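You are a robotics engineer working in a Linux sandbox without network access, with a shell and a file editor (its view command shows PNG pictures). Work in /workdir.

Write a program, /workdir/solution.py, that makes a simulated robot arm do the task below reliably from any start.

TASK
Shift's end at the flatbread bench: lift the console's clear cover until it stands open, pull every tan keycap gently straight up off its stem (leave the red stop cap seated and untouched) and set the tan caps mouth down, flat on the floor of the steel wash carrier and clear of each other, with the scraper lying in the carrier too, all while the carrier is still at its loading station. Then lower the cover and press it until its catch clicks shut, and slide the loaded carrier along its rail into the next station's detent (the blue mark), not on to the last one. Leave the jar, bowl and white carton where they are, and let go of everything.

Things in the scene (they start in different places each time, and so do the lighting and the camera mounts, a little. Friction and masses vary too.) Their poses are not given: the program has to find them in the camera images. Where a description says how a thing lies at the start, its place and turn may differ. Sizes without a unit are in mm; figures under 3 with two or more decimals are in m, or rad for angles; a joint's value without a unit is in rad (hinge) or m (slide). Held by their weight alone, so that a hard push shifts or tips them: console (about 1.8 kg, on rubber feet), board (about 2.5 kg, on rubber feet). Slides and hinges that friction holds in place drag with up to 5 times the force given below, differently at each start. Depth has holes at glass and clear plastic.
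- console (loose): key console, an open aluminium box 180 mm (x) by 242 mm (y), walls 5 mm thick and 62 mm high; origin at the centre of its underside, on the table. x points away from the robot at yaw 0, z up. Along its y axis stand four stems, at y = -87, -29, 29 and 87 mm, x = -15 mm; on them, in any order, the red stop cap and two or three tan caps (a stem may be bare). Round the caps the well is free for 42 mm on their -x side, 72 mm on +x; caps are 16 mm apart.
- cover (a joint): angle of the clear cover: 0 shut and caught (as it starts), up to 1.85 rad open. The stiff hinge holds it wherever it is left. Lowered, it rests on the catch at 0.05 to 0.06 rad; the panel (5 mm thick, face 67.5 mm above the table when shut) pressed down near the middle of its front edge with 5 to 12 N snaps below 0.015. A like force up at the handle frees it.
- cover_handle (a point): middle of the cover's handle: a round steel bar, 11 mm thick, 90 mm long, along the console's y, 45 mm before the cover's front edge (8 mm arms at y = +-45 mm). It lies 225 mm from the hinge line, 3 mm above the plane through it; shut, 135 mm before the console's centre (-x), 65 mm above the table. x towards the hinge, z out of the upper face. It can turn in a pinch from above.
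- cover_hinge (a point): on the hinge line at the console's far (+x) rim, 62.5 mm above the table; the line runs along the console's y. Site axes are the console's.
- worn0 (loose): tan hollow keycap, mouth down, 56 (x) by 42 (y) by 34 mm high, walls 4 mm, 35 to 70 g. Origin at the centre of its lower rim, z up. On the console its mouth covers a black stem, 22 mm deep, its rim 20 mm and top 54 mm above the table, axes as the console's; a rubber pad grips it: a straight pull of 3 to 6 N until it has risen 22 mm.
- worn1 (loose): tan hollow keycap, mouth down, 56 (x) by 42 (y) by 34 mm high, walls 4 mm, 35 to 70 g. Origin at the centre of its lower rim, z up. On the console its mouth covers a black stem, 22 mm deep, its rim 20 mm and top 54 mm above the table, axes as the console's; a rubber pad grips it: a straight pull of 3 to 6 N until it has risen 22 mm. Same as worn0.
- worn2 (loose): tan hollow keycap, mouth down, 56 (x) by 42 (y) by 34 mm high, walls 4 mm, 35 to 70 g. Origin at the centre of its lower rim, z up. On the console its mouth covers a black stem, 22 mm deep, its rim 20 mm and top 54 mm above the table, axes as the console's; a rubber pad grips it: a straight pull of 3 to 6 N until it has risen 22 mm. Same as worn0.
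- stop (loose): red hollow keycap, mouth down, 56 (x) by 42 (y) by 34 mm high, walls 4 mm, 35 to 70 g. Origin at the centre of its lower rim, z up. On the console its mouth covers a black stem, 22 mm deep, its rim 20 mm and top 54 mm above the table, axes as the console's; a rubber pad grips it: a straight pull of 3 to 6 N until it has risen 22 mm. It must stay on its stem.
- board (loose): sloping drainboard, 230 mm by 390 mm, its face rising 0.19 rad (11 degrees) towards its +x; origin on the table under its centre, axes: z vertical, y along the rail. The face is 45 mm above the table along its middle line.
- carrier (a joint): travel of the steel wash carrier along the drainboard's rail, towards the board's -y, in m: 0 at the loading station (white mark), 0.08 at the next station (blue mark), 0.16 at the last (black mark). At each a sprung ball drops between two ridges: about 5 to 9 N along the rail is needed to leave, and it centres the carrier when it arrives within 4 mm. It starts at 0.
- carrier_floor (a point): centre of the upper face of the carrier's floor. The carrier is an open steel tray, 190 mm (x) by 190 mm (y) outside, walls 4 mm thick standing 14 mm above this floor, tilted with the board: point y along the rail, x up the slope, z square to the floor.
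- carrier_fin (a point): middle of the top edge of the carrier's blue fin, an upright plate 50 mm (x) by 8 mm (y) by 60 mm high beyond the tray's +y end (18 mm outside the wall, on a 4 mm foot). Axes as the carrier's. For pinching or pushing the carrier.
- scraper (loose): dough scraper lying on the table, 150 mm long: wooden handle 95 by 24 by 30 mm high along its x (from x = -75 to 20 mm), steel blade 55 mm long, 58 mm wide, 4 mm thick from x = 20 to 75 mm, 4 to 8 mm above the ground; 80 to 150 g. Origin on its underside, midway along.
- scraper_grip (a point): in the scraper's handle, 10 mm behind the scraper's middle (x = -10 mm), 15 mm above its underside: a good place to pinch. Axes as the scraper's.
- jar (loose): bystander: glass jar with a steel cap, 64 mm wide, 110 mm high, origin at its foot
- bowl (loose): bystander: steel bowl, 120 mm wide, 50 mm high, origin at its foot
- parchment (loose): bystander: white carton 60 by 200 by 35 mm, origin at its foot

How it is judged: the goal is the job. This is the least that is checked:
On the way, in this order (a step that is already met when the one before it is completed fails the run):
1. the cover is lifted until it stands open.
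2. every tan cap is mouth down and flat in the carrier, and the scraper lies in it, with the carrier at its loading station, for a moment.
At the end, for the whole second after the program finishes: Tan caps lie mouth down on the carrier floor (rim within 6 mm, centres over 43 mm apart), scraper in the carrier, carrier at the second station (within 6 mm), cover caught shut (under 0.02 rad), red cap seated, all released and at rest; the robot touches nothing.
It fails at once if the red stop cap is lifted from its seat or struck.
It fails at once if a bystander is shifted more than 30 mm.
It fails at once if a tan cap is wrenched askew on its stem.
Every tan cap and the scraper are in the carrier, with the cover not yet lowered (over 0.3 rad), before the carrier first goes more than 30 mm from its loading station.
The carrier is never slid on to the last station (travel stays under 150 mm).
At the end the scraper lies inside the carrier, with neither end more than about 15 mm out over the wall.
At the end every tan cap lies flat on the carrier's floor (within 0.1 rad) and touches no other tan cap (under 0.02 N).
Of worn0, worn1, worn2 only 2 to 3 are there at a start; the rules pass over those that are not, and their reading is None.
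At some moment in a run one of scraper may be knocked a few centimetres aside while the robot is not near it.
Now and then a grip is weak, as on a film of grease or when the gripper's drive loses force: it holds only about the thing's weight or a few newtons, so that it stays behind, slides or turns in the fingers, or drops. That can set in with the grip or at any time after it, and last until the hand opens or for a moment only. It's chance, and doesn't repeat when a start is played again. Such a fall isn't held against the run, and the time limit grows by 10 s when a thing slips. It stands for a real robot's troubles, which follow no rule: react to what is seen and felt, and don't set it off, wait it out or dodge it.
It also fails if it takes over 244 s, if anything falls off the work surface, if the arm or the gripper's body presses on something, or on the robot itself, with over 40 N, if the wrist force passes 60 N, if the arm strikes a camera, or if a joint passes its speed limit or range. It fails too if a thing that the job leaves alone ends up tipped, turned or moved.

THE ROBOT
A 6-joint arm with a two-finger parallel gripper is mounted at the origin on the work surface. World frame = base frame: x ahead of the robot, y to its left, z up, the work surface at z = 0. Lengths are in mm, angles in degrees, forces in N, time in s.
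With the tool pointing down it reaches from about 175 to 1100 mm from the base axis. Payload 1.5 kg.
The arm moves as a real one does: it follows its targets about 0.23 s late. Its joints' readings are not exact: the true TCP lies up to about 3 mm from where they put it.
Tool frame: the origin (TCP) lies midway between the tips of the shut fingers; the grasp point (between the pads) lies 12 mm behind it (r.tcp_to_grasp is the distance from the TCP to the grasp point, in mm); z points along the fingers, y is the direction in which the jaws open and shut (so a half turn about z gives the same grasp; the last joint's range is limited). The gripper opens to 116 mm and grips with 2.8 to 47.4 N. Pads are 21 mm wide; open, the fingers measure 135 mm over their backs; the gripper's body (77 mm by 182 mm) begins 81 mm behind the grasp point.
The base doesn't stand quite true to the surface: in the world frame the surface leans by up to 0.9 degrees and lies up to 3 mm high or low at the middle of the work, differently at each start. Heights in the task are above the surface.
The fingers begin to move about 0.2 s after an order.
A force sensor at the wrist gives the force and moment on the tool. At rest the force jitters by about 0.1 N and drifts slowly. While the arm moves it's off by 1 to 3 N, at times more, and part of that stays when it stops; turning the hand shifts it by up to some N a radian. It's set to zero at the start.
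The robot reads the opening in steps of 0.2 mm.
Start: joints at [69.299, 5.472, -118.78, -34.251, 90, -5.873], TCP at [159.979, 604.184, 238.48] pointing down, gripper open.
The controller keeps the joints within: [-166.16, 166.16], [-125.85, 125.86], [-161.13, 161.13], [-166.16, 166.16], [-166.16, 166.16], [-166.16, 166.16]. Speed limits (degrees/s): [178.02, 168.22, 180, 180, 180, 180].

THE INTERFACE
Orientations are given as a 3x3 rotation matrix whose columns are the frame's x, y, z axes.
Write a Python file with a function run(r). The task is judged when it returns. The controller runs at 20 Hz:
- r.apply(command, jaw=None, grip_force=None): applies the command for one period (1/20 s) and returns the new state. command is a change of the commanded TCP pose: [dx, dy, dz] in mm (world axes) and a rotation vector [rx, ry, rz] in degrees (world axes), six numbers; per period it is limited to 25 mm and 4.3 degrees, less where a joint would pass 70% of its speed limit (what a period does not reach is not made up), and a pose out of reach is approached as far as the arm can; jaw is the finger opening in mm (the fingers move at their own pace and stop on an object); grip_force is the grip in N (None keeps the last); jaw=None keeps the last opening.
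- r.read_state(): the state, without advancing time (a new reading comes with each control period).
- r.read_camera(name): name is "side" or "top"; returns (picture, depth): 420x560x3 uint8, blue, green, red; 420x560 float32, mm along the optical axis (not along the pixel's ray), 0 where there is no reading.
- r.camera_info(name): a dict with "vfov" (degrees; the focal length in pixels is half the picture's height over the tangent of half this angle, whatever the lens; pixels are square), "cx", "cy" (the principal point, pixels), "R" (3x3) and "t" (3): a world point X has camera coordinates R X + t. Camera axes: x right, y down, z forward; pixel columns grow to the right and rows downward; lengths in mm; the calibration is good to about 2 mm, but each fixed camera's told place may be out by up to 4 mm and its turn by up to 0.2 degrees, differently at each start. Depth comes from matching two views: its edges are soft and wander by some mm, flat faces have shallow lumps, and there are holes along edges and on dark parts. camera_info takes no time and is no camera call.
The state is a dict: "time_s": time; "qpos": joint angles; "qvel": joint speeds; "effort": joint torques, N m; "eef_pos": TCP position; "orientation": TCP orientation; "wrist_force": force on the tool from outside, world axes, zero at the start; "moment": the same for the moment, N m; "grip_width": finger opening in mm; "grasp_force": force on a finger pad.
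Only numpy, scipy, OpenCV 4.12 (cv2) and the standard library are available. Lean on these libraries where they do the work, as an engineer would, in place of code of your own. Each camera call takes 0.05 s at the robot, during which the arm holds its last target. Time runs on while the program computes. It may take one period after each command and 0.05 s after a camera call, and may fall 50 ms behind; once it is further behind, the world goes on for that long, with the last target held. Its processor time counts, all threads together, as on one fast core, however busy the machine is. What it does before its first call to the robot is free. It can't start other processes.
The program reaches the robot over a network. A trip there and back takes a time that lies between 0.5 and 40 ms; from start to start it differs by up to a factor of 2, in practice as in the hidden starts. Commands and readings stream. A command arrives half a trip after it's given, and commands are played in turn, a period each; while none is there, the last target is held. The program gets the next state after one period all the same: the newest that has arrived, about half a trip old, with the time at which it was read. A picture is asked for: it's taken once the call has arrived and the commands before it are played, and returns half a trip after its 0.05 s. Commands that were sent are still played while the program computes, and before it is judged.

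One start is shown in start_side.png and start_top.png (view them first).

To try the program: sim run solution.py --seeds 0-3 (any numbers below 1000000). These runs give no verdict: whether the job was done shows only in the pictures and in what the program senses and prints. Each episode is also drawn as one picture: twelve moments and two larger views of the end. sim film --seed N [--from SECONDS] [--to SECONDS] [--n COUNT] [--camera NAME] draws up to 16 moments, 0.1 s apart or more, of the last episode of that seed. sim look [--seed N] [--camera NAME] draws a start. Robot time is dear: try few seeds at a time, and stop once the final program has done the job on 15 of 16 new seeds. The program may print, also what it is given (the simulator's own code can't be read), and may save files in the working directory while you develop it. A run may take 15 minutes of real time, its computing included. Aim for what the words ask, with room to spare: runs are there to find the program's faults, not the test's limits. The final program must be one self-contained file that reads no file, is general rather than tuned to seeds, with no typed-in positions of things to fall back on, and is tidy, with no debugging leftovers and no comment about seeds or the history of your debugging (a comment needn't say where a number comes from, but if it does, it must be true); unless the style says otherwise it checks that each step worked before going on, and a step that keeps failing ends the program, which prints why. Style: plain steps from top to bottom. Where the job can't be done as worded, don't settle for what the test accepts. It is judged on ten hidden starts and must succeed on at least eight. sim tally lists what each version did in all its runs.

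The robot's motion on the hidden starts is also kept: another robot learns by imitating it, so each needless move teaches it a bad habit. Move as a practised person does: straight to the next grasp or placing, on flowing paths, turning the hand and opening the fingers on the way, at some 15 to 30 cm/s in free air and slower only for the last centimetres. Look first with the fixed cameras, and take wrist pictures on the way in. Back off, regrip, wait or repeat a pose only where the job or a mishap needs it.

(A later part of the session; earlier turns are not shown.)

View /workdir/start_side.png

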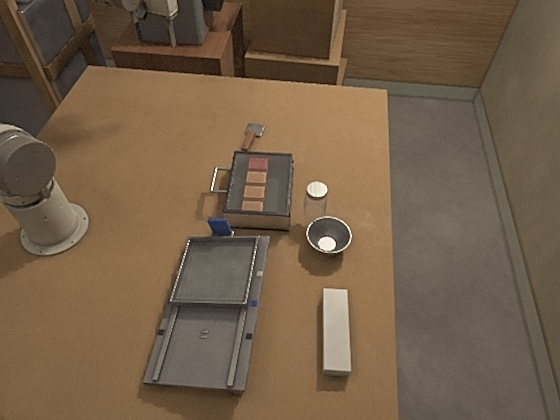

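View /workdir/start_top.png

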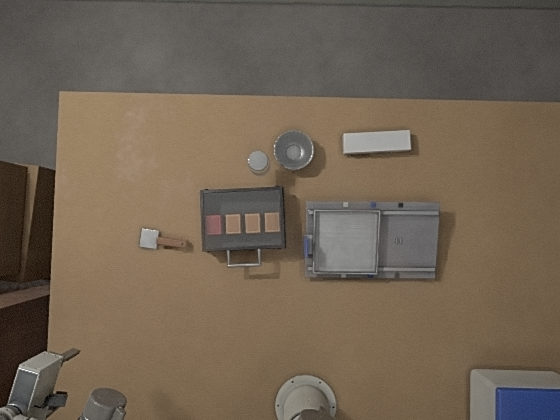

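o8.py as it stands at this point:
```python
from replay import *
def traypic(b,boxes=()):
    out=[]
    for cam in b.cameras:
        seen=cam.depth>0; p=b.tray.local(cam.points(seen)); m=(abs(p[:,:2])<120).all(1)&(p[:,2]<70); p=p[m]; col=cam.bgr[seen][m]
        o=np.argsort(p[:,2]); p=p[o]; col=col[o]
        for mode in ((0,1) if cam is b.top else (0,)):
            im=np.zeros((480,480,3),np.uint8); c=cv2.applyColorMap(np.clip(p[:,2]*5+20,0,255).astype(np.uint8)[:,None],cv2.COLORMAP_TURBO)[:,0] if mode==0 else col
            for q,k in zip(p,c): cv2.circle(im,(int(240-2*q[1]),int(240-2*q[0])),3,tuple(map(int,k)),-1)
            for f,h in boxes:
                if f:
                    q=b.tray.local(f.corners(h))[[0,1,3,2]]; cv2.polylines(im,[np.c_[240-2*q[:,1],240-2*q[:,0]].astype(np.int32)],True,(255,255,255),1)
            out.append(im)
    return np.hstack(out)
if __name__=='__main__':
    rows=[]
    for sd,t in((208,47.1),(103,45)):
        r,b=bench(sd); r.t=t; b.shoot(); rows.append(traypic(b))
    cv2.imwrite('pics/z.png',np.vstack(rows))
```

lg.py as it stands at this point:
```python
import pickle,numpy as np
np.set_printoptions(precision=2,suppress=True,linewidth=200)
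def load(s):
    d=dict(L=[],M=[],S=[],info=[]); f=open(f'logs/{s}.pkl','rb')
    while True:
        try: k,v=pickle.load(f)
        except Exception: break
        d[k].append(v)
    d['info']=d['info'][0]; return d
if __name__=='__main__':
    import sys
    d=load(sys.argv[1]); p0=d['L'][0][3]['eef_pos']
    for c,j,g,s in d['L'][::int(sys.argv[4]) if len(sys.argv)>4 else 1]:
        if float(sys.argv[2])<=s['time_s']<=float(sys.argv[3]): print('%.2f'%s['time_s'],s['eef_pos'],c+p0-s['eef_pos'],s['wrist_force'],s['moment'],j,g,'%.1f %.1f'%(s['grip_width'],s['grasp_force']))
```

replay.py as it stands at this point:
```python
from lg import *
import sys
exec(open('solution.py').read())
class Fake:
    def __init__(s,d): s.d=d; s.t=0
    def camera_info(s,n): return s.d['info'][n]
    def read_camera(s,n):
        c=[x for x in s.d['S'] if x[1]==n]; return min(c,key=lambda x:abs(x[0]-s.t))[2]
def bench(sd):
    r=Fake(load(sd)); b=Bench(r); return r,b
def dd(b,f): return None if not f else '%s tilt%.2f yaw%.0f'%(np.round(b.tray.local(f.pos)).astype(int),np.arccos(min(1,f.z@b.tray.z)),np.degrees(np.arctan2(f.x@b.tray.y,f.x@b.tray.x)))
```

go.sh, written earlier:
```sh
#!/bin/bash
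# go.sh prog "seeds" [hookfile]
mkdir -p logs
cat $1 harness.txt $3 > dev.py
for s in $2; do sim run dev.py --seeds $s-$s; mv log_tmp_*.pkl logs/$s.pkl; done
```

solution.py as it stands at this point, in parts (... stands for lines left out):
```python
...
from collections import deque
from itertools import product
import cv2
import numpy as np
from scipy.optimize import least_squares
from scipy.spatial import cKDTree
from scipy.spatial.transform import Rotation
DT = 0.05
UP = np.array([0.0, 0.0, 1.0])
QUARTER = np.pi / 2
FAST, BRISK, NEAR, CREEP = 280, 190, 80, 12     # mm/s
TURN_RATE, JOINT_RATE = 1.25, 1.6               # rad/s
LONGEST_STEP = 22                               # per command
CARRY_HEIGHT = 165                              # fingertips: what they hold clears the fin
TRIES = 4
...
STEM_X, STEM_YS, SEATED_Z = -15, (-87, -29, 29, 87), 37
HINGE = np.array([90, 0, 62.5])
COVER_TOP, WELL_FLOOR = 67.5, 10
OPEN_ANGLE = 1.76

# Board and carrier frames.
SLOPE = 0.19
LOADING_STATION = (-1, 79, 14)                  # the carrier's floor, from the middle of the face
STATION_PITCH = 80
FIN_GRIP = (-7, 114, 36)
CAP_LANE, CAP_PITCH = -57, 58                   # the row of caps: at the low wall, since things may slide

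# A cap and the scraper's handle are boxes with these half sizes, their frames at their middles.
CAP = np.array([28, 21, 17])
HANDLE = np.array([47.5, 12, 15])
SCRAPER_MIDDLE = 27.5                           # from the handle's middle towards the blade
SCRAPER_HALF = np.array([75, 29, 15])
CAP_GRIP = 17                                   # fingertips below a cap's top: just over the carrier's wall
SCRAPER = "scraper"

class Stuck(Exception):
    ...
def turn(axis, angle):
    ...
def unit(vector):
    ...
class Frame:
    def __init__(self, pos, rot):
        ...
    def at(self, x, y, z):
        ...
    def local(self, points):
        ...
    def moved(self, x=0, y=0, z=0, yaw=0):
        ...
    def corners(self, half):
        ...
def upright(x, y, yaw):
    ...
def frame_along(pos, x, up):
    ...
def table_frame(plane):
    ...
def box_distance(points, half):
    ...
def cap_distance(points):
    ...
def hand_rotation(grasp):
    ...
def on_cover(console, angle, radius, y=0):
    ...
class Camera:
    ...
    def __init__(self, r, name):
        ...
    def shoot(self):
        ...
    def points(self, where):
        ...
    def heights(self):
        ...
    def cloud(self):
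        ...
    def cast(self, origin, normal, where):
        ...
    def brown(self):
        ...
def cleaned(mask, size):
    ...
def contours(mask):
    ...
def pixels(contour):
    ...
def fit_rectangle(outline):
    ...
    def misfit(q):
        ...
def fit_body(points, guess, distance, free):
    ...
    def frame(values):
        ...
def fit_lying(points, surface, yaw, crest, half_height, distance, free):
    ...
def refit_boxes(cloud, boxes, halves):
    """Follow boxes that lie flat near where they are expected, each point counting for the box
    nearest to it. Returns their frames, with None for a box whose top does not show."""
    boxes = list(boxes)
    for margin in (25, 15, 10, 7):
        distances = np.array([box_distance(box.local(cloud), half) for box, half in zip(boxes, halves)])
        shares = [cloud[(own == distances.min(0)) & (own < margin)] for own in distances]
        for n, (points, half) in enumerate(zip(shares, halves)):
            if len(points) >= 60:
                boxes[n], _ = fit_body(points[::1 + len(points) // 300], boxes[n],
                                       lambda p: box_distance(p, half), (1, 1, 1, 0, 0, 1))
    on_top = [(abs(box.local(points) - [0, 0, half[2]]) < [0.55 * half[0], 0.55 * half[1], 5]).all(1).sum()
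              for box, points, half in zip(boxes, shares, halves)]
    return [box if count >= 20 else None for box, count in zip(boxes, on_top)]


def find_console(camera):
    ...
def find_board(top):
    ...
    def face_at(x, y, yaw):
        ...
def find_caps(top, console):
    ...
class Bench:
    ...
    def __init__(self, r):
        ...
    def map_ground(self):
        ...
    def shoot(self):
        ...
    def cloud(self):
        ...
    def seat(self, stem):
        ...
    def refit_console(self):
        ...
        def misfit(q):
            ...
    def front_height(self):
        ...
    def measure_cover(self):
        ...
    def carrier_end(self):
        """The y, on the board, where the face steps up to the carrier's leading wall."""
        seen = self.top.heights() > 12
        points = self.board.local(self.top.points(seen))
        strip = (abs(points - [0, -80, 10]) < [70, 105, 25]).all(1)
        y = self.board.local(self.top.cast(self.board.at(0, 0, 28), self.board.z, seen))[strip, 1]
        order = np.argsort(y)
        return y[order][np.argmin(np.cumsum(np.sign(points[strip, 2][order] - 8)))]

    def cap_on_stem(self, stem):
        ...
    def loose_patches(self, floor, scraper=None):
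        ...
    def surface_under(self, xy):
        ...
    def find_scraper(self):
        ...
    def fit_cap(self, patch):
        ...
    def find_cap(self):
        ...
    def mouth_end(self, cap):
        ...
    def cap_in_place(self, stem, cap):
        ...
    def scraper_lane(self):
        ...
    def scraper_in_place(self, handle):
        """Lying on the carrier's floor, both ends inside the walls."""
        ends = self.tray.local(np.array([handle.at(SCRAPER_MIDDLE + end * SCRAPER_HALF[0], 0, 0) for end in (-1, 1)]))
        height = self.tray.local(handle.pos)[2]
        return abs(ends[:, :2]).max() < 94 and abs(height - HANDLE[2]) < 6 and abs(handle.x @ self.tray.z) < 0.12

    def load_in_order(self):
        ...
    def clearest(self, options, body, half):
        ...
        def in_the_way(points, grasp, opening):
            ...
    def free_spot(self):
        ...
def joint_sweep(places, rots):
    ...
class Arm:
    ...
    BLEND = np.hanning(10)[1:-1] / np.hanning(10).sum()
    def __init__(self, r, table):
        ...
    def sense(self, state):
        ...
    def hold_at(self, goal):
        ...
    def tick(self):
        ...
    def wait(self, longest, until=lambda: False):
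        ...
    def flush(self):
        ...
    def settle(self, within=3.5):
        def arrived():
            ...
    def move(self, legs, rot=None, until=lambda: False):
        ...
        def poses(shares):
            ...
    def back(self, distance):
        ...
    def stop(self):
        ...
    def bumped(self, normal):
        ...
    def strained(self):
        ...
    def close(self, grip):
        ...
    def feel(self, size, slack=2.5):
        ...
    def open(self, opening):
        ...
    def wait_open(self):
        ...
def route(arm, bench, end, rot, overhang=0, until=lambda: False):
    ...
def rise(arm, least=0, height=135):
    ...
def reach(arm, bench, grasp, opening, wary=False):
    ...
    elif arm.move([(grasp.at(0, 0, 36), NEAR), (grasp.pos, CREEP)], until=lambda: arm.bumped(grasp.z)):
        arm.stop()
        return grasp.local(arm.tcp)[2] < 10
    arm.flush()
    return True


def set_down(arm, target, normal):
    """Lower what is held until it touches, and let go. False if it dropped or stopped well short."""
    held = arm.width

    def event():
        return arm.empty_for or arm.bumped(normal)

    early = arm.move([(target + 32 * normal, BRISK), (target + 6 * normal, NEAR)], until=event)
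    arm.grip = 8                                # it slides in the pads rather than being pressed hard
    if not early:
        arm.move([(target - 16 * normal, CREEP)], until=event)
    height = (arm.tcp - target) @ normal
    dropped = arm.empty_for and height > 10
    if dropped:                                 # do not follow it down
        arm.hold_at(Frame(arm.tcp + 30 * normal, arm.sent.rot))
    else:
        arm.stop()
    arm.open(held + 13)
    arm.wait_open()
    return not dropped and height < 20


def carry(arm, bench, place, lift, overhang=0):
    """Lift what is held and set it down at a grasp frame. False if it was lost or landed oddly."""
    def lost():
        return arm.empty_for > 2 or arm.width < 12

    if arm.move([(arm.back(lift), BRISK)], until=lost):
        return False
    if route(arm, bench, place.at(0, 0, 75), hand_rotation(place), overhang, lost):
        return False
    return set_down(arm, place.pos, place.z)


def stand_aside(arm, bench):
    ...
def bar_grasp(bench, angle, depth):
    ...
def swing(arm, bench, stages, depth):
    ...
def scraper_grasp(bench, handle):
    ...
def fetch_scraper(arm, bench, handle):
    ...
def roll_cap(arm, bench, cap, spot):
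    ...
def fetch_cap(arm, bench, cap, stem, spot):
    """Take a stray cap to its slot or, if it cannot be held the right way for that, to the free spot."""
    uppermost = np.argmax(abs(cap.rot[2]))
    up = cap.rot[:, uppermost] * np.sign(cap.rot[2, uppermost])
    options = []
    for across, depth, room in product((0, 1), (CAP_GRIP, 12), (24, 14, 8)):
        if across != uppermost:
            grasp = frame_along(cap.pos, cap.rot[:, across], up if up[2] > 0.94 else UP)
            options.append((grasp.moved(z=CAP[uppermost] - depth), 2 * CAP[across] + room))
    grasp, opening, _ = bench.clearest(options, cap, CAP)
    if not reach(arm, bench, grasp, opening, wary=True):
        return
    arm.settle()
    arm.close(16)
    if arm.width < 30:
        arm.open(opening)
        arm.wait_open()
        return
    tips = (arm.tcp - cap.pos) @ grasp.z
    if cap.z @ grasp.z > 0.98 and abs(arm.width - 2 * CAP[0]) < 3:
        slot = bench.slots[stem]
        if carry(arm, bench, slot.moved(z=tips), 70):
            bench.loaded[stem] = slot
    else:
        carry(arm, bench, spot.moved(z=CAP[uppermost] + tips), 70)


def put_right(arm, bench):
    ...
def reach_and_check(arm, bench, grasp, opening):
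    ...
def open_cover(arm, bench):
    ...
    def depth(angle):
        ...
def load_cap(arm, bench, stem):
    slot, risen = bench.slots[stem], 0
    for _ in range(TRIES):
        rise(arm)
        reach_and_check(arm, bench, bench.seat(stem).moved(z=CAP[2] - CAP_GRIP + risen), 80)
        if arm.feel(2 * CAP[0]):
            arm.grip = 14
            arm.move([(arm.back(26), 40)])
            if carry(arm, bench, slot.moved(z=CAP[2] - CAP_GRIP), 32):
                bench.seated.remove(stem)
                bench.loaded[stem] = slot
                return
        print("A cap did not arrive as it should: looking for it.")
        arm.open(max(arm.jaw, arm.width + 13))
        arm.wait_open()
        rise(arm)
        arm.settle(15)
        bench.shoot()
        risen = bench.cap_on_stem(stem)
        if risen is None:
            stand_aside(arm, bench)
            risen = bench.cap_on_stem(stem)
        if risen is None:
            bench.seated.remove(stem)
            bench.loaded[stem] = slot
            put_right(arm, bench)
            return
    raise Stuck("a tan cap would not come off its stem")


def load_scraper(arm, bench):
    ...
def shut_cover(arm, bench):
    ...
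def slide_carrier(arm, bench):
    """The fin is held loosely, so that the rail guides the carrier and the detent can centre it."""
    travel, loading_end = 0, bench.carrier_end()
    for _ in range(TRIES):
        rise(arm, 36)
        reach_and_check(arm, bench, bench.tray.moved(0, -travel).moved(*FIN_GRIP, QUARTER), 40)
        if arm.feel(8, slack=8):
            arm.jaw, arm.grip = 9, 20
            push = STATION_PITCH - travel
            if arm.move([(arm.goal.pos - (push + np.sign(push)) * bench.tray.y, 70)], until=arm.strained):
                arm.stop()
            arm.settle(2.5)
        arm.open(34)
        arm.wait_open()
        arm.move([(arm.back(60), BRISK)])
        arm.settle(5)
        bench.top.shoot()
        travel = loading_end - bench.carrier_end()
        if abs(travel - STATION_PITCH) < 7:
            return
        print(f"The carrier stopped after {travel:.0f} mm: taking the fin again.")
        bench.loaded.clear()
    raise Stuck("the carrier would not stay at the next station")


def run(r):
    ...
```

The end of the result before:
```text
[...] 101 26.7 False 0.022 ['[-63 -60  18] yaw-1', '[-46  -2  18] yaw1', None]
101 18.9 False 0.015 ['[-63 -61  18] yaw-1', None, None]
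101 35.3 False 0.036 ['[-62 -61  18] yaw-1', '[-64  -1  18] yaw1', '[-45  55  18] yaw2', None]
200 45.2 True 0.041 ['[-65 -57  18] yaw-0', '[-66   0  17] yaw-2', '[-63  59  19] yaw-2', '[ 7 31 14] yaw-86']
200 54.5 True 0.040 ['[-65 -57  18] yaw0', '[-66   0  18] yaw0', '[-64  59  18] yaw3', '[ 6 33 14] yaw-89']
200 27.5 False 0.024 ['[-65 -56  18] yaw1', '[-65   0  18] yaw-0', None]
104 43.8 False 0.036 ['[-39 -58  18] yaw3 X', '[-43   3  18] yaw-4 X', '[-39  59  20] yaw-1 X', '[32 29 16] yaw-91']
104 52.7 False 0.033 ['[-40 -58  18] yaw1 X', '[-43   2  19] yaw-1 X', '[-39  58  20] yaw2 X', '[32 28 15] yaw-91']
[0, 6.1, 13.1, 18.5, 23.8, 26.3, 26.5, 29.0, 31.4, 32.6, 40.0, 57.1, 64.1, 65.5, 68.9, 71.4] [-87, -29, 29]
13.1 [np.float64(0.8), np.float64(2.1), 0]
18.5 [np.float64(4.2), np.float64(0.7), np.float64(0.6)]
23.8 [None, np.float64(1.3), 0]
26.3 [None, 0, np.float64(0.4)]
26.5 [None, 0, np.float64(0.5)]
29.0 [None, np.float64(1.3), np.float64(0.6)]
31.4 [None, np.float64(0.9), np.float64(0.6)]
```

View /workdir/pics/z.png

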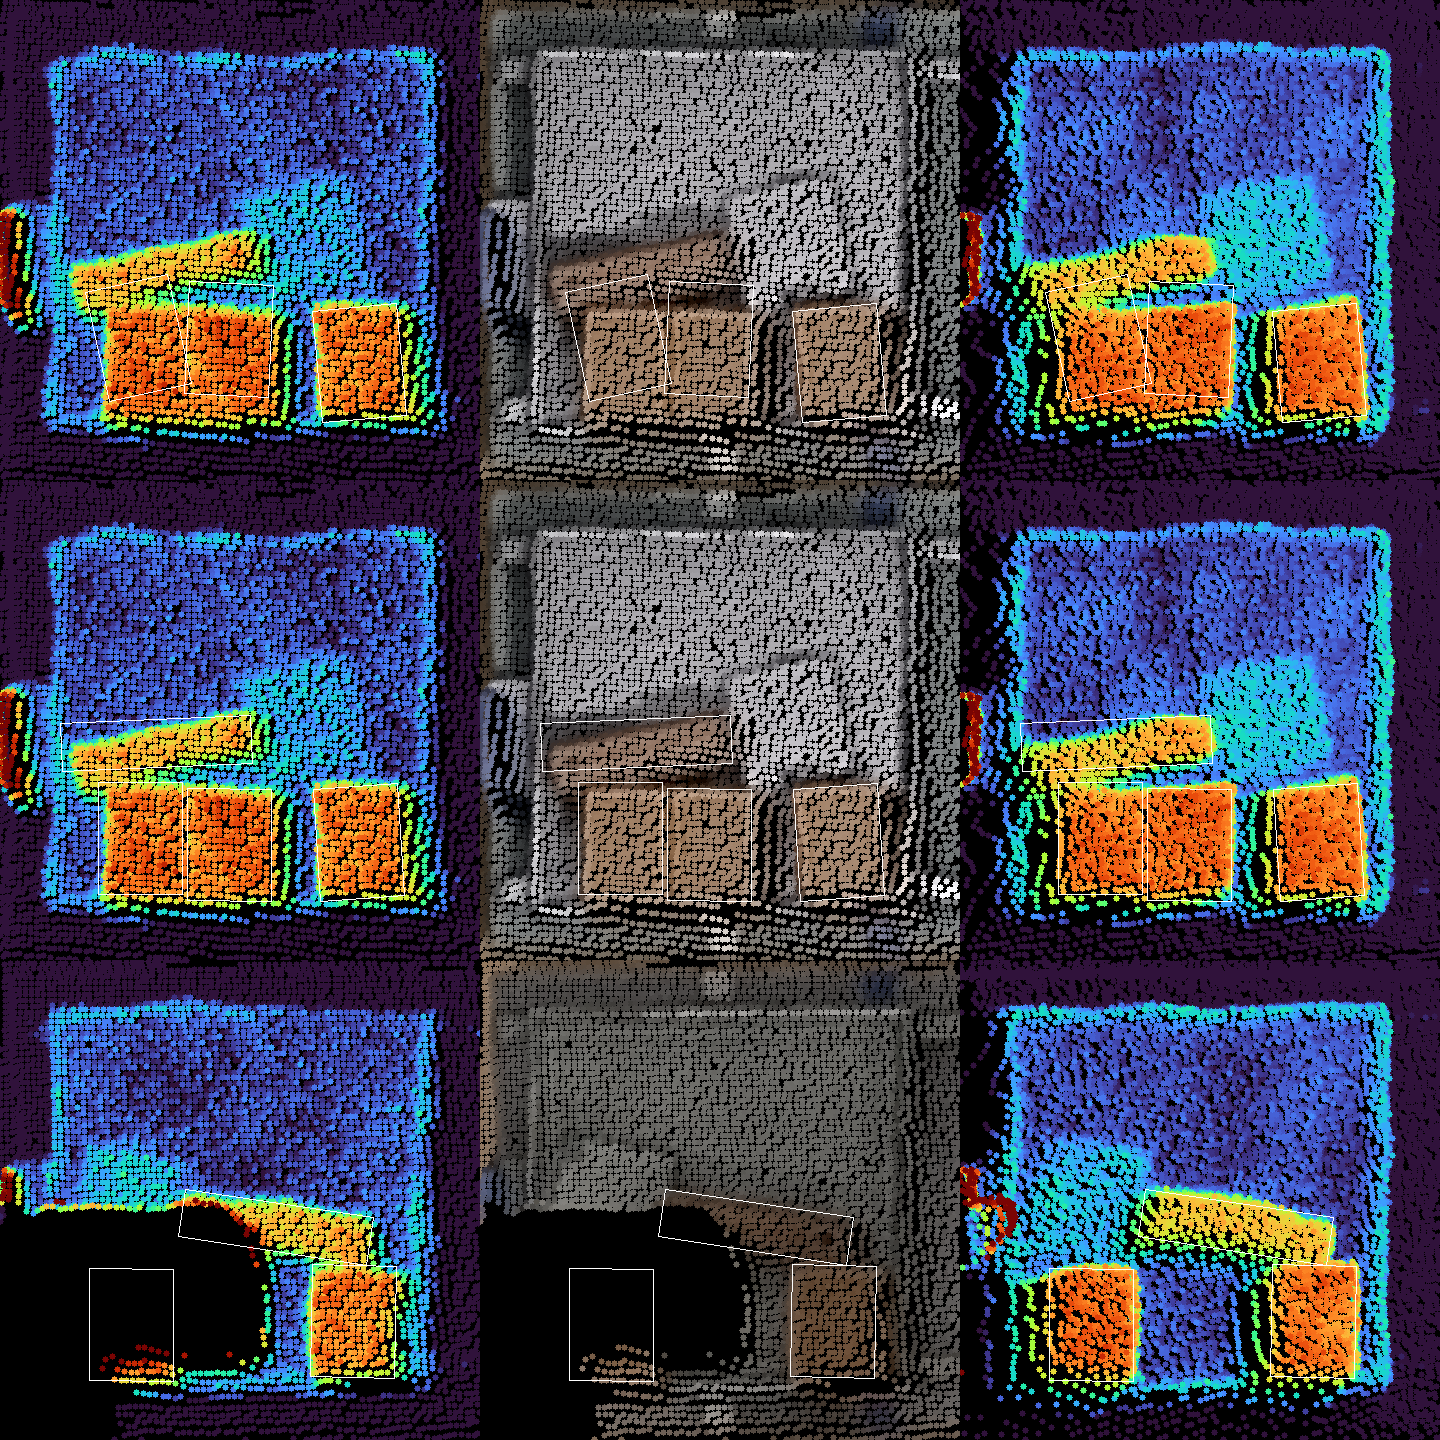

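```bash
cd /workdir && sed -i 's/for margin in (25, 15, 10, 7):/for margin in (25, 20, 15, 12, 9, 7):/; s/points\[::1 + len(points) \/\/ 300\], boxes/points[::1 + len(points) \/\/ 200], boxes/; s/abs(ends\[:, :2\]).max() < 94/abs(ends[:, :2]).max() < 99/' solution.py && python3 o9.py | head -19; ./go.sh solution.py "208 101" spy2.txt | uniq | cut -c1-200
```

```text
208 47.1 False 0.049 ['[-61 -60  18] yaw4', '[-46   6  19] yaw-3', '[-51  50  18] yaw14 X', None]
208 47.1 False 0.057 ['[-61 -60  18] yaw4', '[-62   4  19] yaw-0', '[-62  49  18] yaw3 X', '[-13  42  15] yaw-81']
208 49.5 False 0.053 ['[-62 -60  18] yaw6', '[-52   6  18] yaw-5 X', '[-42  52  17] yaw13 X', None]
208 49.5 False 0.063 ['[-62 -60  18] yaw6', '[-63   5  18] yaw3', '[-63  48  19] yaw-3 X', '[-16  39  14] yaw-77']
208 50.1 False 0.048 ['[-62 -60  18] yaw4', '[-51   5  19] yaw-5 X', '[-44  53  17] yaw13 X', None]
208 50.1 False 0.058 ['[-62 -60  18] yaw4', '[-63   5  18] yaw1', '[-63  50  18] yaw-1 X', '[-17  41  15] yaw-81']
stray [-66  48  19] tilt0.00 yaw-1
103 35.9 True 0.049 ['[-62 -57  17] yaw-0', '[-63  54  18] yaw-1', '[-14 -20  14] yaw78']
103 35.9 False 0.041 ['[-50 -57  17] yaw-4', '[-63  54  18] yaw-1', None]
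103 45 True 0.050 ['[-61 -56  17] yaw-2', '[-62  55  19] yaw-0', '[-15 -19  14] yaw81']
101 43.7 True 0.047 ['[-63 -61  18] yaw-1', '[-64  -1  18] yaw1', '[-62  56  17] yaw-5', '[ 25 -31  14] yaw92']
101 52.7 True 0.049 ['[-62 -60  18] yaw-2', '[-62  -2  18] yaw-0', '[-63  56  16] yaw-5', '[ 25 -32  15] yaw91']
101 26.7 False 0.027 ['[-63 -61  19] yaw-0', '[-47  -2  18] yaw-1', None]
101 18.9 False 0.016 ['[-62 -61  18] yaw-2', None, None]
101 35.3 False 0.043 ['[-62 -61  18] yaw2', '[-63  -1  18] yaw2', '[-45  55  18] yaw2', None]
200 45.2 True 0.049 ['[-65 -57  18] yaw-2', '[-65   0  17] yaw1', '[-62  59  18] yaw4', '[ 6 31 14] yaw-89']
200 54.5 True 0.052 ['[-66 -57  18] yaw1', '[-66  -1  18] yaw1', '[-64  59  18] yaw2', '[ 6 32 15] yaw-90']
200 27.5 False 0.027 ['[-65 -56  18] yaw1', '[-63   0  18] yaw1', None]
104 43.8 False 0.051 ['[-39 -58  18] yaw5 X', '[-43   3  18] yaw-2 X', '[-38  59  20] yaw-2 X', '[32 28 16] yaw-92']
seed 208: ran (61.41 s, 0.1 s of it while the program computed)
  peaks (forces smoothed over 0.04 s; joint_speed as a share of its limit): {'wrist_N': 27.28, 'joint_speed': 0.22}
  printed:
    0.0 find_scraper (array([-114.,  176.,   15.]), array([ 1., -0.,  0.]))
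    8.2 measure_cover 1.753
    16.4 set_down (np.True_, np.float64(0.2))
    19.9 load_in_order ['[-57 -59  18] tilt0.00 yaw0']
    25.4 set_down (np.True_, np.float64(0.5))
    28.8 load_in_order ['[-57 -59  17] tilt0.00 yaw-1', '[-56  -2  19] tilt0.00 yaw2']
    34.2 set_down (np.True_, np.float64(0.7))
    34.2 find_scraper (array([-107.,  180.,   15.]), array([ 1., -0.,  0.]))
    36.4 find_scraper (array([-107.,  180.,   15.]), array([1.  , 0.03, 0.  ]))
    36.4 clearest (42, False)
    38.1 load_in_order ['[-56 -59  17] tilt0.00 yaw-1', '[-56  -1  18] tilt0.00 yaw6', '[-58  55  18] tilt0.00 yaw-1']
    43.8 set_down (np.True_, np.float64(1.0))
    46.8 load_in_order ['[-63 -57  18] tilt0.00 yaw2', '[-62   0  18] tilt0.00 yaw0', '[-60  56  18] tilt0.00 yaw13', '[-16  37  15] tilt0.00 yaw-81']
    53.4 measure_cover 0
    53.4 carrier_end -17.0
    56.3 load_in_order ['[-62 -57  17] tilt0.00 yaw1', '[-61   2  19] tilt0.00 yaw-4', '[-59  55  17] tilt0.00 yaw10', '[-15  40  15] tilt0.00 yaw-83']
    60.0 carrier_end -102.4
    Done.
seed 208 drawn, picture: /workdir/pics/film_61_208.png
1 run
seed 101: ran (56.68 s, 0.1 s of it while the program computed)
  peaks (forces smoothed over 0.04 s; joint_speed as a share of its limit): {'wrist_N': 24.09, 'joint_speed': 0.32}
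  printed:
    0.0 find_scraper (array([ 14., 240.,  15.]), array([-0.96,  0.26,  0.  ]))
    8.2 measure_cover 1.755
    15.3 set_down (np.True_, np.float64(13.8))
    18.1 load_in_order ['[-63 -59  18] tilt0.00 yaw-1']
    22.7 set_down (np.True_, np.float64(6.3))
    25.5 load_in_order ['[-63 -59  18] tilt0.00 yaw-1', '[-62   0  18] tilt0.00 yaw-1']
    30.4 set_down (np.True_, np.float64(0.3))
    30.4 find_scraper (array([-35., 266.,  15.]), array([-0.95,  0.3 ,  0.  ]))
    32.3 find_scraper (array([-33., 266.,  15.]), array([-0.95,  0.3 ,  0.  ]))
    34.0 load_in_order ['[-63 -59  18] tilt0.00 yaw-2', '[-63   0  19] tilt0.00 yaw-0', '[-61  56  17] tilt0.00 yaw4']
    39.7 set_down (np.True_, np.float64(-0.3))
    42.3 load_in_order ['[-62 -60  18] tilt0.00 yaw0', '[-62   0  18] tilt0.00 yaw3', '[-62  55  17] tilt0.00 yaw-2', '[  8 -29  14] tilt0.00 yaw91']
    48.7 measure_cover 0
    48.7 carrier_end -18.8
    51.3 load_in_order ['[-62 -59  17] tilt0.00 yaw-1', '[-62  -1  17] tilt0.00 yaw-0', '[-63  56  16] tilt0.00 yaw-0', '[  8 -27  15] tilt0.00 yaw92']
    55.3 carrier_end -99.5
    Done.
seed 101 drawn, picture: /workdir/pics/film_62_101.png
1 run
```

```bash
cd /workdir && python3 - <<'E'
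from o8 import *
r,b=bench(208); rows=[]
for t in (46.8,60):
    r.t=t; b.shoot()
    if t==60: b.tray=b.tray.moved(0,-80); r.t=56.3; b.side.shoot()
    rows.append(traypic(b))
cv2.imwrite('pics/z.png',np.vstack(rows))
E
python3 lg.py 101 14.6 15.5; python3 lg.py 208 56.6 59 2
```

View /workdir/pics/z.png

```text
14.60 [ 476.73 -147.37  105.33] [  7.34  -4.33 -31.  ] [-0.51 -0.3  -0.1 ] [0.01 0.16 0.01] 0 8 55.9 8.0
14.65 [ 476.64 -147.66   97.72] [  8.17  -4.12 -26.92] [-0.55  0.03 -0.45] [0.   0.15 0.02] 0 8 55.9 8.0
14.70 [ 476.51 -147.66   90.88] [  8.92  -4.2  -23.05] [-1.43 -0.07 -0.33] [0.01 0.15 0.02] 0 8 55.9 8.0
14.75 [ 476.49 -147.58   84.93] [  9.41  -4.34 -19.35] [-0.98  0.01 -0.95] [0.03 0.17 0.01] 0 8 55.9 8.0
14.80 [ 476.96 -147.82   80.03] [  9.26  -4.13 -15.99] [-1.11  0.54 -0.97] [0.04 0.16 0.02] 0 8 55.9 8.0
14.85 [ 477.74 -148.21   75.98] [  8.68  -3.77 -12.91] [-0.37  0.54 -0.52] [0.04 0.16 0.02] 0 8 55.9 8.0
14.90 [ 478.94 -148.81   72.79] [  7.62  -3.18 -10.39] [-0.17  0.87 -0.39] [0.03 0.17 0.01] 0 8 55.9 8.0
14.95 [ 480.87 -149.75   70.76] [ 5.81 -2.26 -8.94] [-2.98  1.87  8.76] [0.19 0.81 0.03] 0 8 56.1 8.1
15.00 [ 482.51 -150.4    68.77] [-1.81  0.66  2.49] [ 0.39  0.58 -0.96] [0.   0.11 0.02] 68.87800000000001 8 56.1 8.0
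15.05 [ 483.48 -150.86   66.77] [-2.79  1.12  4.49] [-0.01 -0.03 -0.78] [0.01 0.13 0.02] 68.87800000000001 8 56.1 8.0
15.10 [ 483.88 -151.06   65.64] [-3.19  1.32  5.62] [ 0.34 -0.29 -0.45] [0.02 0.13 0.  ] 68.87800000000001 8 56.1 8.0
15.15 [ 483.98 -151.08   65.94] [-3.28  1.34  5.32] [-0.18  0.02 -0.74] [ 0.03  0.18 -0.  ] 68.87800000000001 8 56.1 8.0
15.20 [ 484.65 -151.39   67.66] [-3.95  1.65  3.6 ] [-0.27  0.16 -0.53] [0.04 0.15 0.02] 68.87800000000001 8 56.7 0.0
15.25 [ 485.64 -151.89   70.2 ] [-4.94  2.15  1.06] [-0.59  0.06 -0.5 ] [0.03 0.15 0.02] 68.87800000000001 8 60.5 0.0
15.30 [ 486.18 -152.07   72.4 ] [-5.48  2.33 -1.15] [-0.02  0.2   0.73] [0.   0.12 0.01] 68.87800000000001 8 65.5 0.0
15.35 [ 485.66 -151.84   73.39] [-5.01  2.11 -1.89] [-0.22 -0.21  0.32] [0.02 0.13 0.01] 68.87800000000001 8 67.7 0.0
15.40 [ 484.57 -151.23   73.45] [-4.16  1.53 -0.84] [-0.53  0.06  0.23] [0.02 0.14 0.03] 68.87800000000001 8 68.5 0.0
15.45 [ 483.53 -150.73   73.22] [-3.67  1.09  2.07] [-0.38  0.04  0.12] [0.03 0.14 0.01] 68.87800000000001 8 68.7 0.0
15.50 [ 482.6  -150.25   72.93] [-3.73  0.73  7.07] [ 0.1   0.45 -0.19] [0.02 0.15 0.01] 68.87800000000001 8 68.7 0.0
56.62 [613.1  -46.3   93.39] [ 0.11 -0.82 -2.12] [0.2  0.17 0.45] [-0.03  0.13 -0.  ] 0 3 40.0 0.0
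56.72 [613.35 -46.63  93.06] [-0.14 -0.49 -1.79] [0.08 0.03 0.48] [-0.03  0.13 -0.  ] 0 3 40.0 0.0
56.82 [613.38 -46.75  92.73] [-0.17 -0.37 -1.46] [ 0.14 -0.18  0.36] [-0.03  0.12  0.01] 0 3 34.8 0.0
56.92 [613.35 -46.76  92.42] [-0.14 -0.36 -1.15] [0.21 0.3  0.35] [-0.03  0.13  0.  ] 0 3 22.7 0.0
57.02 [613.4  -46.07  92.31] [-0.19 -1.04 -1.04] [-4.96  5.66  4.71] [1.19 1.1  0.23] 0 3 12.3 3.1
57.12 [613.37 -46.06  92.29] [-0.16 -1.06 -1.02] [-5.15  5.78  4.69] [1.15 1.09 0.23] 0 3 11.7 3.0
57.22 [613.4  -45.96  92.28] [-0.43  1.59 -1.  ] [-3.21 -0.22  1.9 ] [-0.13  0.81 -0.16] 9 20 7.8 20.0
57.32 [613.37 -46.65  92.3 ] [-0.28  0.87 -1.02] [0.47 0.04 0.03] [ 0.1   0.12 -0.11] 9 20 7.8 20.0
57.42 [613.38 -46.62  92.32] [ 0.08 -3.41 -1.07] [0.21 0.04 0.56] [-0.03  0.13  0.  ] 9 20 8.2 0.0
57.52 [613.57 -46.66  92.5 ] [ 0.47 -9.89 -1.29] [0.16 0.13 0.91] [-0.03  0.12  0.  ] 9 20 8.8 0.0
57.62 [613.6  -47.92  92.16] [  1.06 -15.64  -1.  ] [-1.17  4.05  3.5 ] [0.73 0.37 0.12] 9 20 9.0 1.8
57.72 [614.21 -53.14  92.24] [  1.08 -17.44  -1.12] [0.11 0.3  0.43] [-0.01  0.15  0.01] 9 20 9.0 0.0
57.82 [614.99 -59.9   92.31] [  0.91 -17.7   -1.24] [-1.12  1.85 -1.04] [0.31 0.45 0.07] 9 20 9.0 0.9
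57.92 [615.64 -66.97  92.26] [  0.88 -17.65  -1.23] [ 0.18  1.6  -0.99] [0.31 0.24 0.06] 9 20 9.0 0.8
58.02 [616.3  -74.07  92.27] [  0.84 -17.56  -1.28] [ 0.17  1.75 -1.22] [0.31 0.11 0.05] 9 20 9.0 0.8
58.12 [616.88 -81.05  92.22] [  0.88 -17.6   -1.27] [ 0.87  2.35 -1.54] [0.33 0.03 0.05] 9 20 9.0 0.8
58.22 [617.49 -87.97  92.18] [  0.89 -17.69  -1.28] [ 0.71  1.82 -0.93] [ 0.32 -0.01  0.05] 9 20 9.0 0.8
58.32 [618.12 -94.94  92.17] [  0.88 -17.73  -1.31] [ 1.63  2.37 -0.52] [ 0.33 -0.07  0.05] 9 20 9.0 0.8
58.42 [ 618.72 -101.91   92.11] [  0.86 -17.28  -1.28] [ 1.27  2.05 -0.57] [ 0.34 -0.13  0.05] 9 20 9.0 0.8
58.52 [ 619.31 -108.86   92.06] [  0.65 -14.59  -1.27] [1.02 2.56 0.24] [ 0.33 -0.15  0.04] 9 20 9.0 0.8
58.62 [ 619.87 -114.3    91.99] [  0.21 -10.57  -1.21] [-0.24  4.6   3.48] [0.87 0.07 0.13] 9 20 9.0 2.2
58.72 [ 620.22 -119.75   91.98] [-0.13 -5.21 -1.2 ] [ 0.41 -0.48  0.32] [-0.06  0.13  0.  ] 9 20 9.0 0.0
58.82 [ 620.25 -122.92   91.78] [-0.17 -2.04 -1.  ] [1.42 0.75 1.02] [ 0.13 -0.07  0.02] 9 20 9.0 0.5
58.92 [ 620.34 -123.47   91.76] [-0.25 -1.48 -0.98] [-0.17  4.85  2.63] [1.   0.16 0.16] 34 20 9.0 2.4
```

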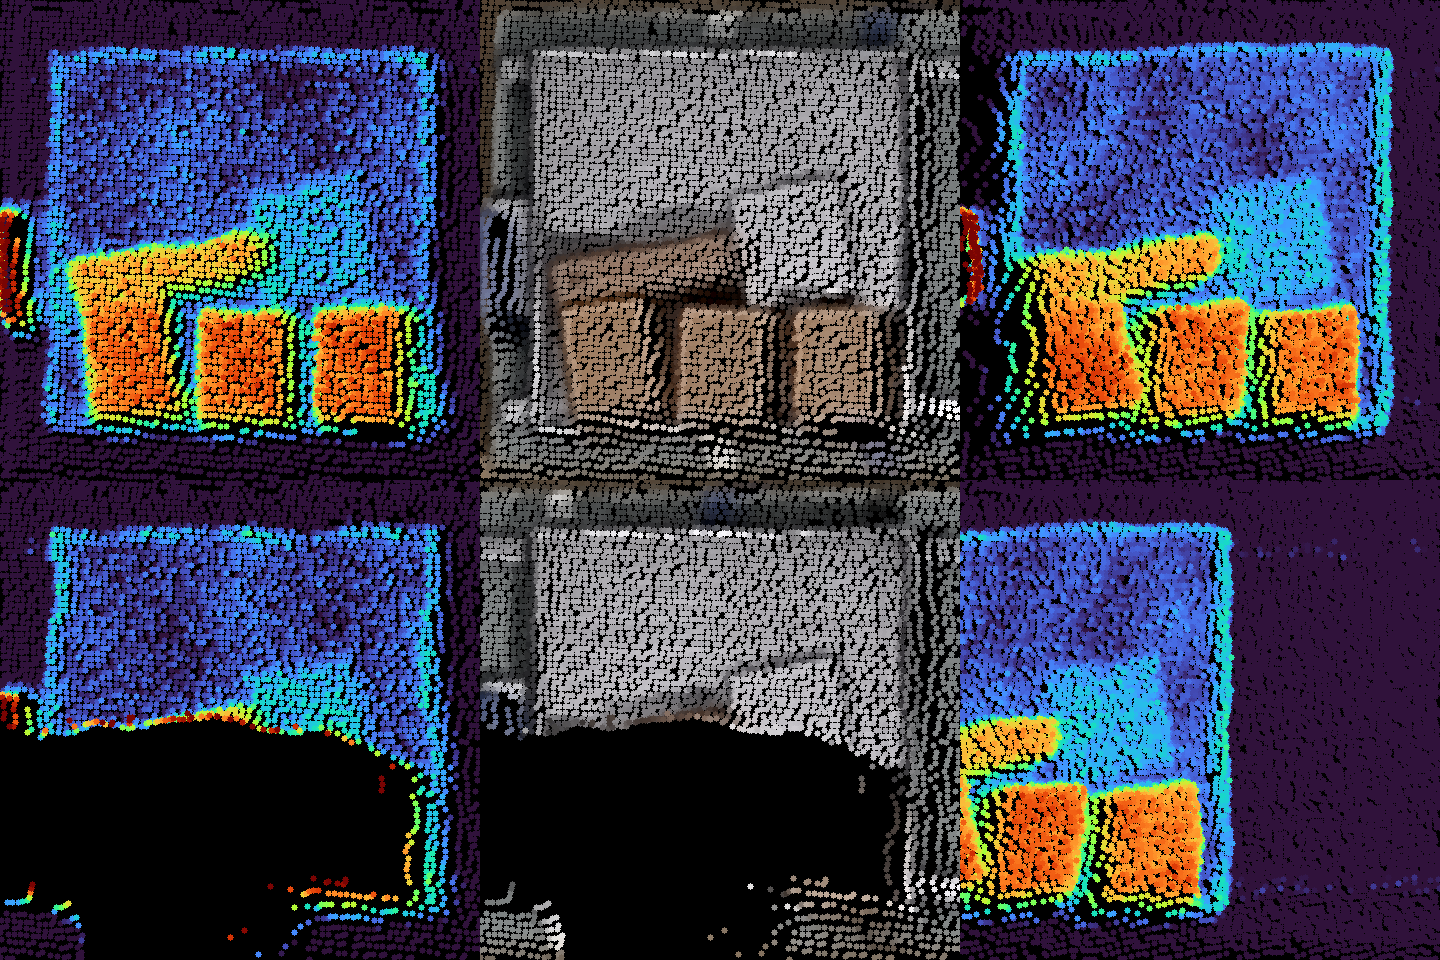

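```bash
cd /workdir && cat > o10.py <<'E'
from replay import *
def end(b,x0,x1,th,h):
    seen=b.top.heights()>12; p=b.board.local(b.top.points(seen))
    strip=(abs(p-[(x0+x1)/2,-80,10])<[(x1-x0)/2,105,25]).all(1)
    y=b.board.local(b.top.cast(b.board.at(0,0,h),b.board.z,seen))[strip,1]; o=np.argsort(y); z=p[strip,2][o]
    if th is None: th=np.median(z[:150])+9
    return y[o][np.argmin(np.cumsum(np.sign(z-th)))]
V=[(-70,70,8,28),(15,85,8,28),(15,85,11,28),(15,85,None,28),(15,85,8,14),(15,85,11,14),(-85,85,11,14)]
R=[]
for sd in (5,6,7,8,11,101,103,104,200,208):
    r,b=bench(sd); ts=[x[0] for x in r.d['S'] if x[1]=='top']; ss=[x[0] for x in r.d['S'] if x[1]=='side']
    r.t=[t for t in ts if t<ts[-1]-5.5][-1]; b.top.shoot(); a=[end(b,*v) for v in V]
    r.t=ts[-1]; b.top.shoot(); R.append(np.array(a)-[end(b,*v) for v in V]); print(sd,R[-1])
print(np.mean(R,0),np.std(R,0))
E
python3 o10.py
```

```text
5 [79.86 77.69 79.42 79.76 78.64 80.39 81.11]
6 [83.03 80.56 80.38 80.38 81.52 81.33 81.83]
7 [80.91 80.01 79.15 79.5  80.96 80.09 79.78]
8 [79.24 78.27 76.91 78.27 79.22 77.84 78.43]
11 [83.87 82.84 84.19 84.04 83.84 85.21 85.03]
101 [80.71 78.84 78.61 78.21 79.81 79.57 81.98]
103 [80.03 80.4  80.17 80.52 81.37 81.14 80.46]
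104 [80.   80.02 82.51 79.7  81.02 83.53 78.79]
200 [78.03 81.07 80.66 80.66 82.05 81.64 81.52]
208 [85.43 79.28 82.2  82.15 80.24 83.2  86.64]
[81.11 79.9  80.42 80.32 80.87 81.39 81.56] [2.17 1.4  2.   1.65 1.42 2.03 2.45]
```

```bash
cd /workdir && python3 - <<'E'
s=open('solution.py').read()
def rep(a,b):
    global s
    assert s.count(a)==1,a
    s=s.replace(a,b)
rep("strip = (abs(points - [0, -80, 10]) < [70, 105, 25]).all(1)","strip = (abs(points - [50, -80, 10]) < [35, 105, 25]).all(1)       # uphill of the caps and the hand")
rep("if abs(travel - STATION_PITCH) < 7:","if abs(travel - STATION_PITCH) < 6:")
rep("CAP_LANE, CAP_PITCH = -57, 58 ","CAP_LANE, CAP_PITCH = -59, 58 ")
rep("""
# A cap and the scraper's handle""","""WALL_BERTH = 9                                  # a cap comes down this far uphill, clear of the wall's top

# A cap and the scraper's handle""")
rep('''def set_down(arm, target, normal):
    """Lower what is held until it touches, and let go. False if it dropped or stopped well short."""
''','''def set_down(arm, target, normal, aside=0):
    """Lower what is held until it touches, and let go; it comes down offset by aside until the last
    centimetre. False if it dropped or stopped well short."""
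''')
rep("""    early = arm.move([(target + 32 * normal, BRISK), (target + 6 * normal, NEAR)], until=event)
""","""    early = arm.move([(target + aside + 32 * normal, BRISK), (target + aside + 9 * normal, NEAR)], until=event)
""")
rep("arm.move([(target - 16 * normal, CREEP)], until=event)","arm.move([(target + 4 * normal, 2.5 * CREEP), (target - 16 * normal, CREEP)], until=event)")
rep("def carry(arm, bench, place, lift, overhang=0):","def carry(arm, bench, place, lift, overhang=0, berth=0):")
rep("place.at(0, 0, 75), hand_rotation(place)","place.at(berth, 0, 75), hand_rotation(place)")
rep("return set_down(arm, place.pos, place.z)","return set_down(arm, place.pos, place.z, berth * place.x)")
rep("carry(arm, bench, slot.moved(z=tips), 70)","carry(arm, bench, slot.moved(z=tips), 70, berth=WALL_BERTH)")
rep("slot.moved(z=CAP[2] - CAP_GRIP), 32)","slot.moved(z=CAP[2] - CAP_GRIP), 32, berth=WALL_BERTH)")
open('solution.py','w').write(s)
E
awk 'length>120' solution.py; sed -n 28,48p solution.py; ./go.sh solution.py "101 208" spy2.txt | uniq | cut -c1-200;  python3 lg.py 101 14.6 16.3
```

```text
COVER_TOP, WELL_FLOOR = 67.5, 10
OPEN_ANGLE = 1.76

# Board and carrier frames.
SLOPE = 0.19
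LOADING_STATION = (-1, 79, 14)                  # the carrier's floor, from the middle of the face
STATION_PITCH = 80
FIN_GRIP = (-7, 114, 36)
CAP_LANE, CAP_PITCH = -59, 58                   # the row of caps: at the low wall, since things may slide
WALL_BERTH = 9                                  # a cap comes down this far uphill, clear of the wall's top

# A cap and the scraper's handle are boxes with these half sizes, their frames at their middles.
CAP = np.array([28, 21, 17])
HANDLE = np.array([47.5, 12, 15])
SCRAPER_MIDDLE = 27.5                           # from the handle's middle towards the blade
SCRAPER_HALF = np.array([75, 29, 15])
CAP_GRIP = 17                                   # fingertips below a cap's top: just over the carrier's wall
SCRAPER = "scraper"


class Stuck(Exception):
seed 101: ran (61.53 s, 0.1 s of it while the program computed)
  peaks (forces smoothed over 0.04 s; joint_speed as a share of its limit): {'wrist_N': 23.86, 'joint_speed': 0.32}
  printed:
    0.0 find_scraper (array([ 14., 240.,  15.]), array([-0.96,  0.26,  0.  ]))
    8.2 measure_cover 1.755
    A cap did not arrive as it should: looking for it.
    13.3 cap_on_stem 0.36573265621713347
    19.7 set_down (np.True_, np.float64(0.1))
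    22.5 load_in_order ['[-63 -60  17] tilt0.00 yaw0']
    27.6 set_down (np.True_, np.float64(0.2))
    30.4 load_in_order ['[-62 -60  18] tilt0.00 yaw1', '[-64  -1  19] tilt0.00 yaw-0']
    35.3 set_down (np.True_, np.float64(1.5))
    35.3 find_scraper (array([-33., 267.,  15.]), array([-0.95,  0.31,  0.  ]))
    37.2 find_scraper (array([-33., 266.,  15.]), array([-0.96,  0.29,  0.  ]))
    38.9 load_in_order ['[-63 -60  18] tilt0.00 yaw-2', '[-63  -1  18] tilt0.00 yaw-1', '[-63  56  17] tilt0.00 yaw-0']
    44.6 set_down (np.True_, np.float64(-0.3))
    47.2 load_in_order ['[-63 -59  18] tilt0.00 yaw-3', '[-62   0  18] tilt0.00 yaw2', '[-62  57  17] tilt0.00 yaw0', '[  6 -29  15] tilt0.00 yaw91']
    53.6 measure_cover 0
    53.6 carrier_end -19.2
    56.2 load_in_order ['[-62 -59  18] tilt0.00 yaw-3', '[-63  -1  17] tilt0.00 yaw-3', '[-61  55  17] tilt0.00 yaw-4', '[  5 -29  15] tilt0.00 yaw93']
    60.1 carrier_end -96.6
    Done.
seed 101 drawn, picture: /workdir/pics/film_63_101.png
1 run
seed 208: ran (61.73 s, 0.12 s of it while the program computed)
  peaks (forces smoothed over 0.04 s; joint_speed as a share of its limit): {'wrist_N': 25.96, 'joint_speed': 0.22}
  printed:
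    0.0 find_scraper (array([-114.,  176.,   15.]), array([ 1., -0.,  0.]))
    8.3 measure_cover 1.755
    16.6 set_down (np.True_, np.float64(0.1))
    20.0 load_in_order ['[-58 -59  17] tilt0.00 yaw-2']
    25.6 set_down (np.True_, np.float64(-0.0))
    29.0 load_in_order ['[-61 -59  17] tilt0.00 yaw1', '[-59  -1  18] tilt0.00 yaw2']
    34.6 set_down (np.True_, np.float64(0.5))
    34.6 find_scraper (array([-107.,  180.,   15.]), array([ 1.  , -0.01,  0.  ]))
    36.8 find_scraper (array([-108.,  180.,   15.]), array([1.  , 0.02, 0.  ]))
    38.5 load_in_order ['[-59 -58  17] tilt0.00 yaw1', '[-59  -1  18] tilt0.00 yaw4', '[-59  56  18] tilt0.00 yaw3']
    44.3 set_down (np.True_, np.float64(0.7))
    47.2 load_in_order ['[-64 -59  17] tilt0.00 yaw2', '[-61   2  18] tilt0.00 yaw3', '[-61  56  18] tilt0.00 yaw15', '[-17  32  14] tilt0.00 yaw-86']
    53.7 measure_cover 0.006
    53.7 carrier_end -17.5
    56.6 load_in_order ['[-63 -59  18] tilt0.00 yaw4', '[-62   1  18] tilt0.00 yaw7', '[-61  58  19] tilt0.00 yaw9', '[-17  33  15] tilt0.00 yaw-83']
    60.3 carrier_end -102.4
    Done.
seed 208 drawn, picture: /workdir/pics/film_64_208.png
1 run
14.61 [490.77 172.61  39.48] [  5.34   3.43 -10.19] [-1.   -0.36  0.32] [0.02 0.01 0.02] 80 14 80.0 0.0
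14.66 [491.65 173.19  36.35] [ 4.46  2.85 -7.16] [-1.2  -0.07 -0.16] [ 0.02 -0.    0.02] 80 14 80.0 0.0
14.71 [492.73 173.8   34.11] [ 3.38  2.23 -4.92] [-1.02 -0.29 -0.04] [ 0.01 -0.    0.02] 80 14 80.0 0.0
14.76 [493.79 174.45  32.66] [ 2.33  1.59 -3.47] [-0.7  -0.28 -0.17] [ 0.02 -0.01  0.02] 80 14 80.0 0.0
14.81 [494.58 174.96  31.73] [ 1.53  1.08 -2.55] [-0.63  0.5  -0.21] [ 0.03 -0.01  0.02] 80 14 80.0 0.0
14.86 [495.25 175.43  31.26] [ 0.87  0.61 -2.07] [-0.38  0.29 -0.04] [ 0.02 -0.01  0.02] 0 3 80.0 0.0
14.91 [495.7  175.75  31.03] [ 0.42  0.28 -1.84] [-0.1   0.4   0.43] [0.02 0.   0.  ] 0 3 80.0 0.0
14.96 [495.94 175.99  30.86] [ 0.18  0.05 -1.67] [ 0.    0.17 -0.31] [ 0.01 -0.   -0.  ] 0 3 80.0 0.0
15.01 [496.11 176.16  30.76] [ 0.01 -0.12 -1.57] [0.05 0.08 0.34] [0.02 0.01 0.01] 0 3 80.0 0.0
15.06 [496.24 176.3   30.7 ] [-0.12 -0.27 -1.51] [-0.5   0.03  0.27] [0.02 0.01 0.01] 0 3 79.6 0.0
15.11 [496.3  176.37  30.6 ] [-0.19 -0.33 -1.41] [-0.12 -0.09  0.43] [0.02 0.   0.  ] 0 3 75.6 0.0
15.16 [496.33 176.44  30.51] [-0.22 -0.4  -1.32] [-0.19  0.13  0.37] [0.03 0.   0.01] 0 3 69.9 0.0
15.21 [496.34 176.47  30.37] [-0.22 -0.44 -1.18] [-0.29 -0.16  0.14] [0.03 0.   0.01] 0 3 63.7 0.0
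15.26 [496.51 176.47  30.4 ] [-0.39 -0.43 -1.21] [3.73 0.32 0.2 ] [ 0.06 -0.78  0.03] 0 3 57.3 2.0
15.31 [497.38 176.66  30.89] [-1.27 -0.62 -1.7 ] [ 3.13 -0.03 -0.95] [-0.02 -0.77  0.02] 0 3 56.1 3.0
15.36 [497.64 176.73  30.96] [-1.53 -0.69 -1.77] [-0.2  -0.71  0.57] [-0.11 -0.01 -0.01] 0 3 56.1 3.0
15.41 [497.63 176.72  30.91] [-1.51 -0.68 -1.73] [-0.17 -0.27  1.65] [-0.04 -0.09 -0.01] 0 3 56.1 3.0
15.46 [497.57 176.75  30.88] [-1.45 -0.71 -1.69] [0.14 0.1  1.79] [-0.01 -0.14 -0.01] 0 3 56.1 3.0
15.51 [497.6  176.76  30.86] [-1.48 -0.72 -1.62] [0.61 0.15 1.74] [ 0.02 -0.25 -0.  ] 0 14 55.9 14.0
15.56 [497.61 176.74  30.87] [-1.5  -0.7  -1.39] [0.52 0.16 2.15] [ 0.02 -0.26 -0.01] 0 14 55.9 14.0
15.61 [497.59 176.75  30.84] [-1.48 -0.7  -0.79] [0.75 0.24 2.27] [ 0.03 -0.29 -0.01] 0 14 55.9 14.0
15.66 [497.59 176.73  30.83] [-1.51 -0.68  0.21] [0.66 0.31 2.06] [ 0.03 -0.3  -0.  ] 0 14 55.9 14.0
15.71 [497.63 176.77  30.88] [-1.57 -0.71  1.6 ] [0.82 0.06 1.99] [ 0.02 -0.3  -0.01] 0 14 55.9 14.0
15.76 [497.61 176.72  30.85] [-1.58 -0.65  3.39] [ 0.49 -0.01  2.16] [ 0.02 -0.3  -0.01] 0 14 55.9 14.0
15.81 [497.62 176.74  30.87] [-1.62 -0.65  5.32] [0.85 0.26 2.24] [ 0.03 -0.3  -0.  ] 0 14 55.9 14.0
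15.86 [497.51 176.68  30.76] [-1.54 -0.58  7.42] [2.99 0.34 0.49] [ 0.15 -0.82  0.05] 0 14 55.9 14.0
15.91 [496.82 176.65  30.76] [-0.89 -0.53  9.43] [ 3.11  0.58 -1.64] [ 0.18 -0.81  0.04] 0 14 55.9 14.0
15.96 [496.32 176.54  31.53] [-0.41 -0.41 10.65] [ 3.53 -0.32 -2.25] [ 0.04 -0.86  0.02] 0 14 55.9 14.0
16.01 [496.36 176.57  33.27] [-0.49 -0.42 10.91] [ 4.05 -0.07 -3.72] [ 0.02 -0.86  0.02] 0 14 55.9 14.0
16.06 [496.7  176.63  35.64] [-0.86 -0.46 10.54] [ 3.15 -0.07 -3.1 ] [ 0.02 -0.8   0.01] 0 14 55.9 14.0
16.11 [497.05 176.7   38.18] [-1.25 -0.53 10.  ] [ 3.51  0.15 -2.42] [ 0.02 -0.78  0.01] 0 14 55.9 14.0
16.16 [497.36 176.79  40.74] [-1.59 -0.6   9.67] [-0.59  0.11  0.49] [ 0.02 -0.04  0.03] 0 14 55.9 14.0
16.21 [497.35 176.81  42.99] [-1.63 -0.59 10.44] [-0.02 -0.22 -0.65] [0.   0.02 0.02] 0 14 55.9 14.0
16.26 [497.43 176.83  45.26] [-1.78 -0.58 12.63] [-0.36 -0.41 -0.63] [0.   0.03 0.02] 0 14 55.9 14.0
```

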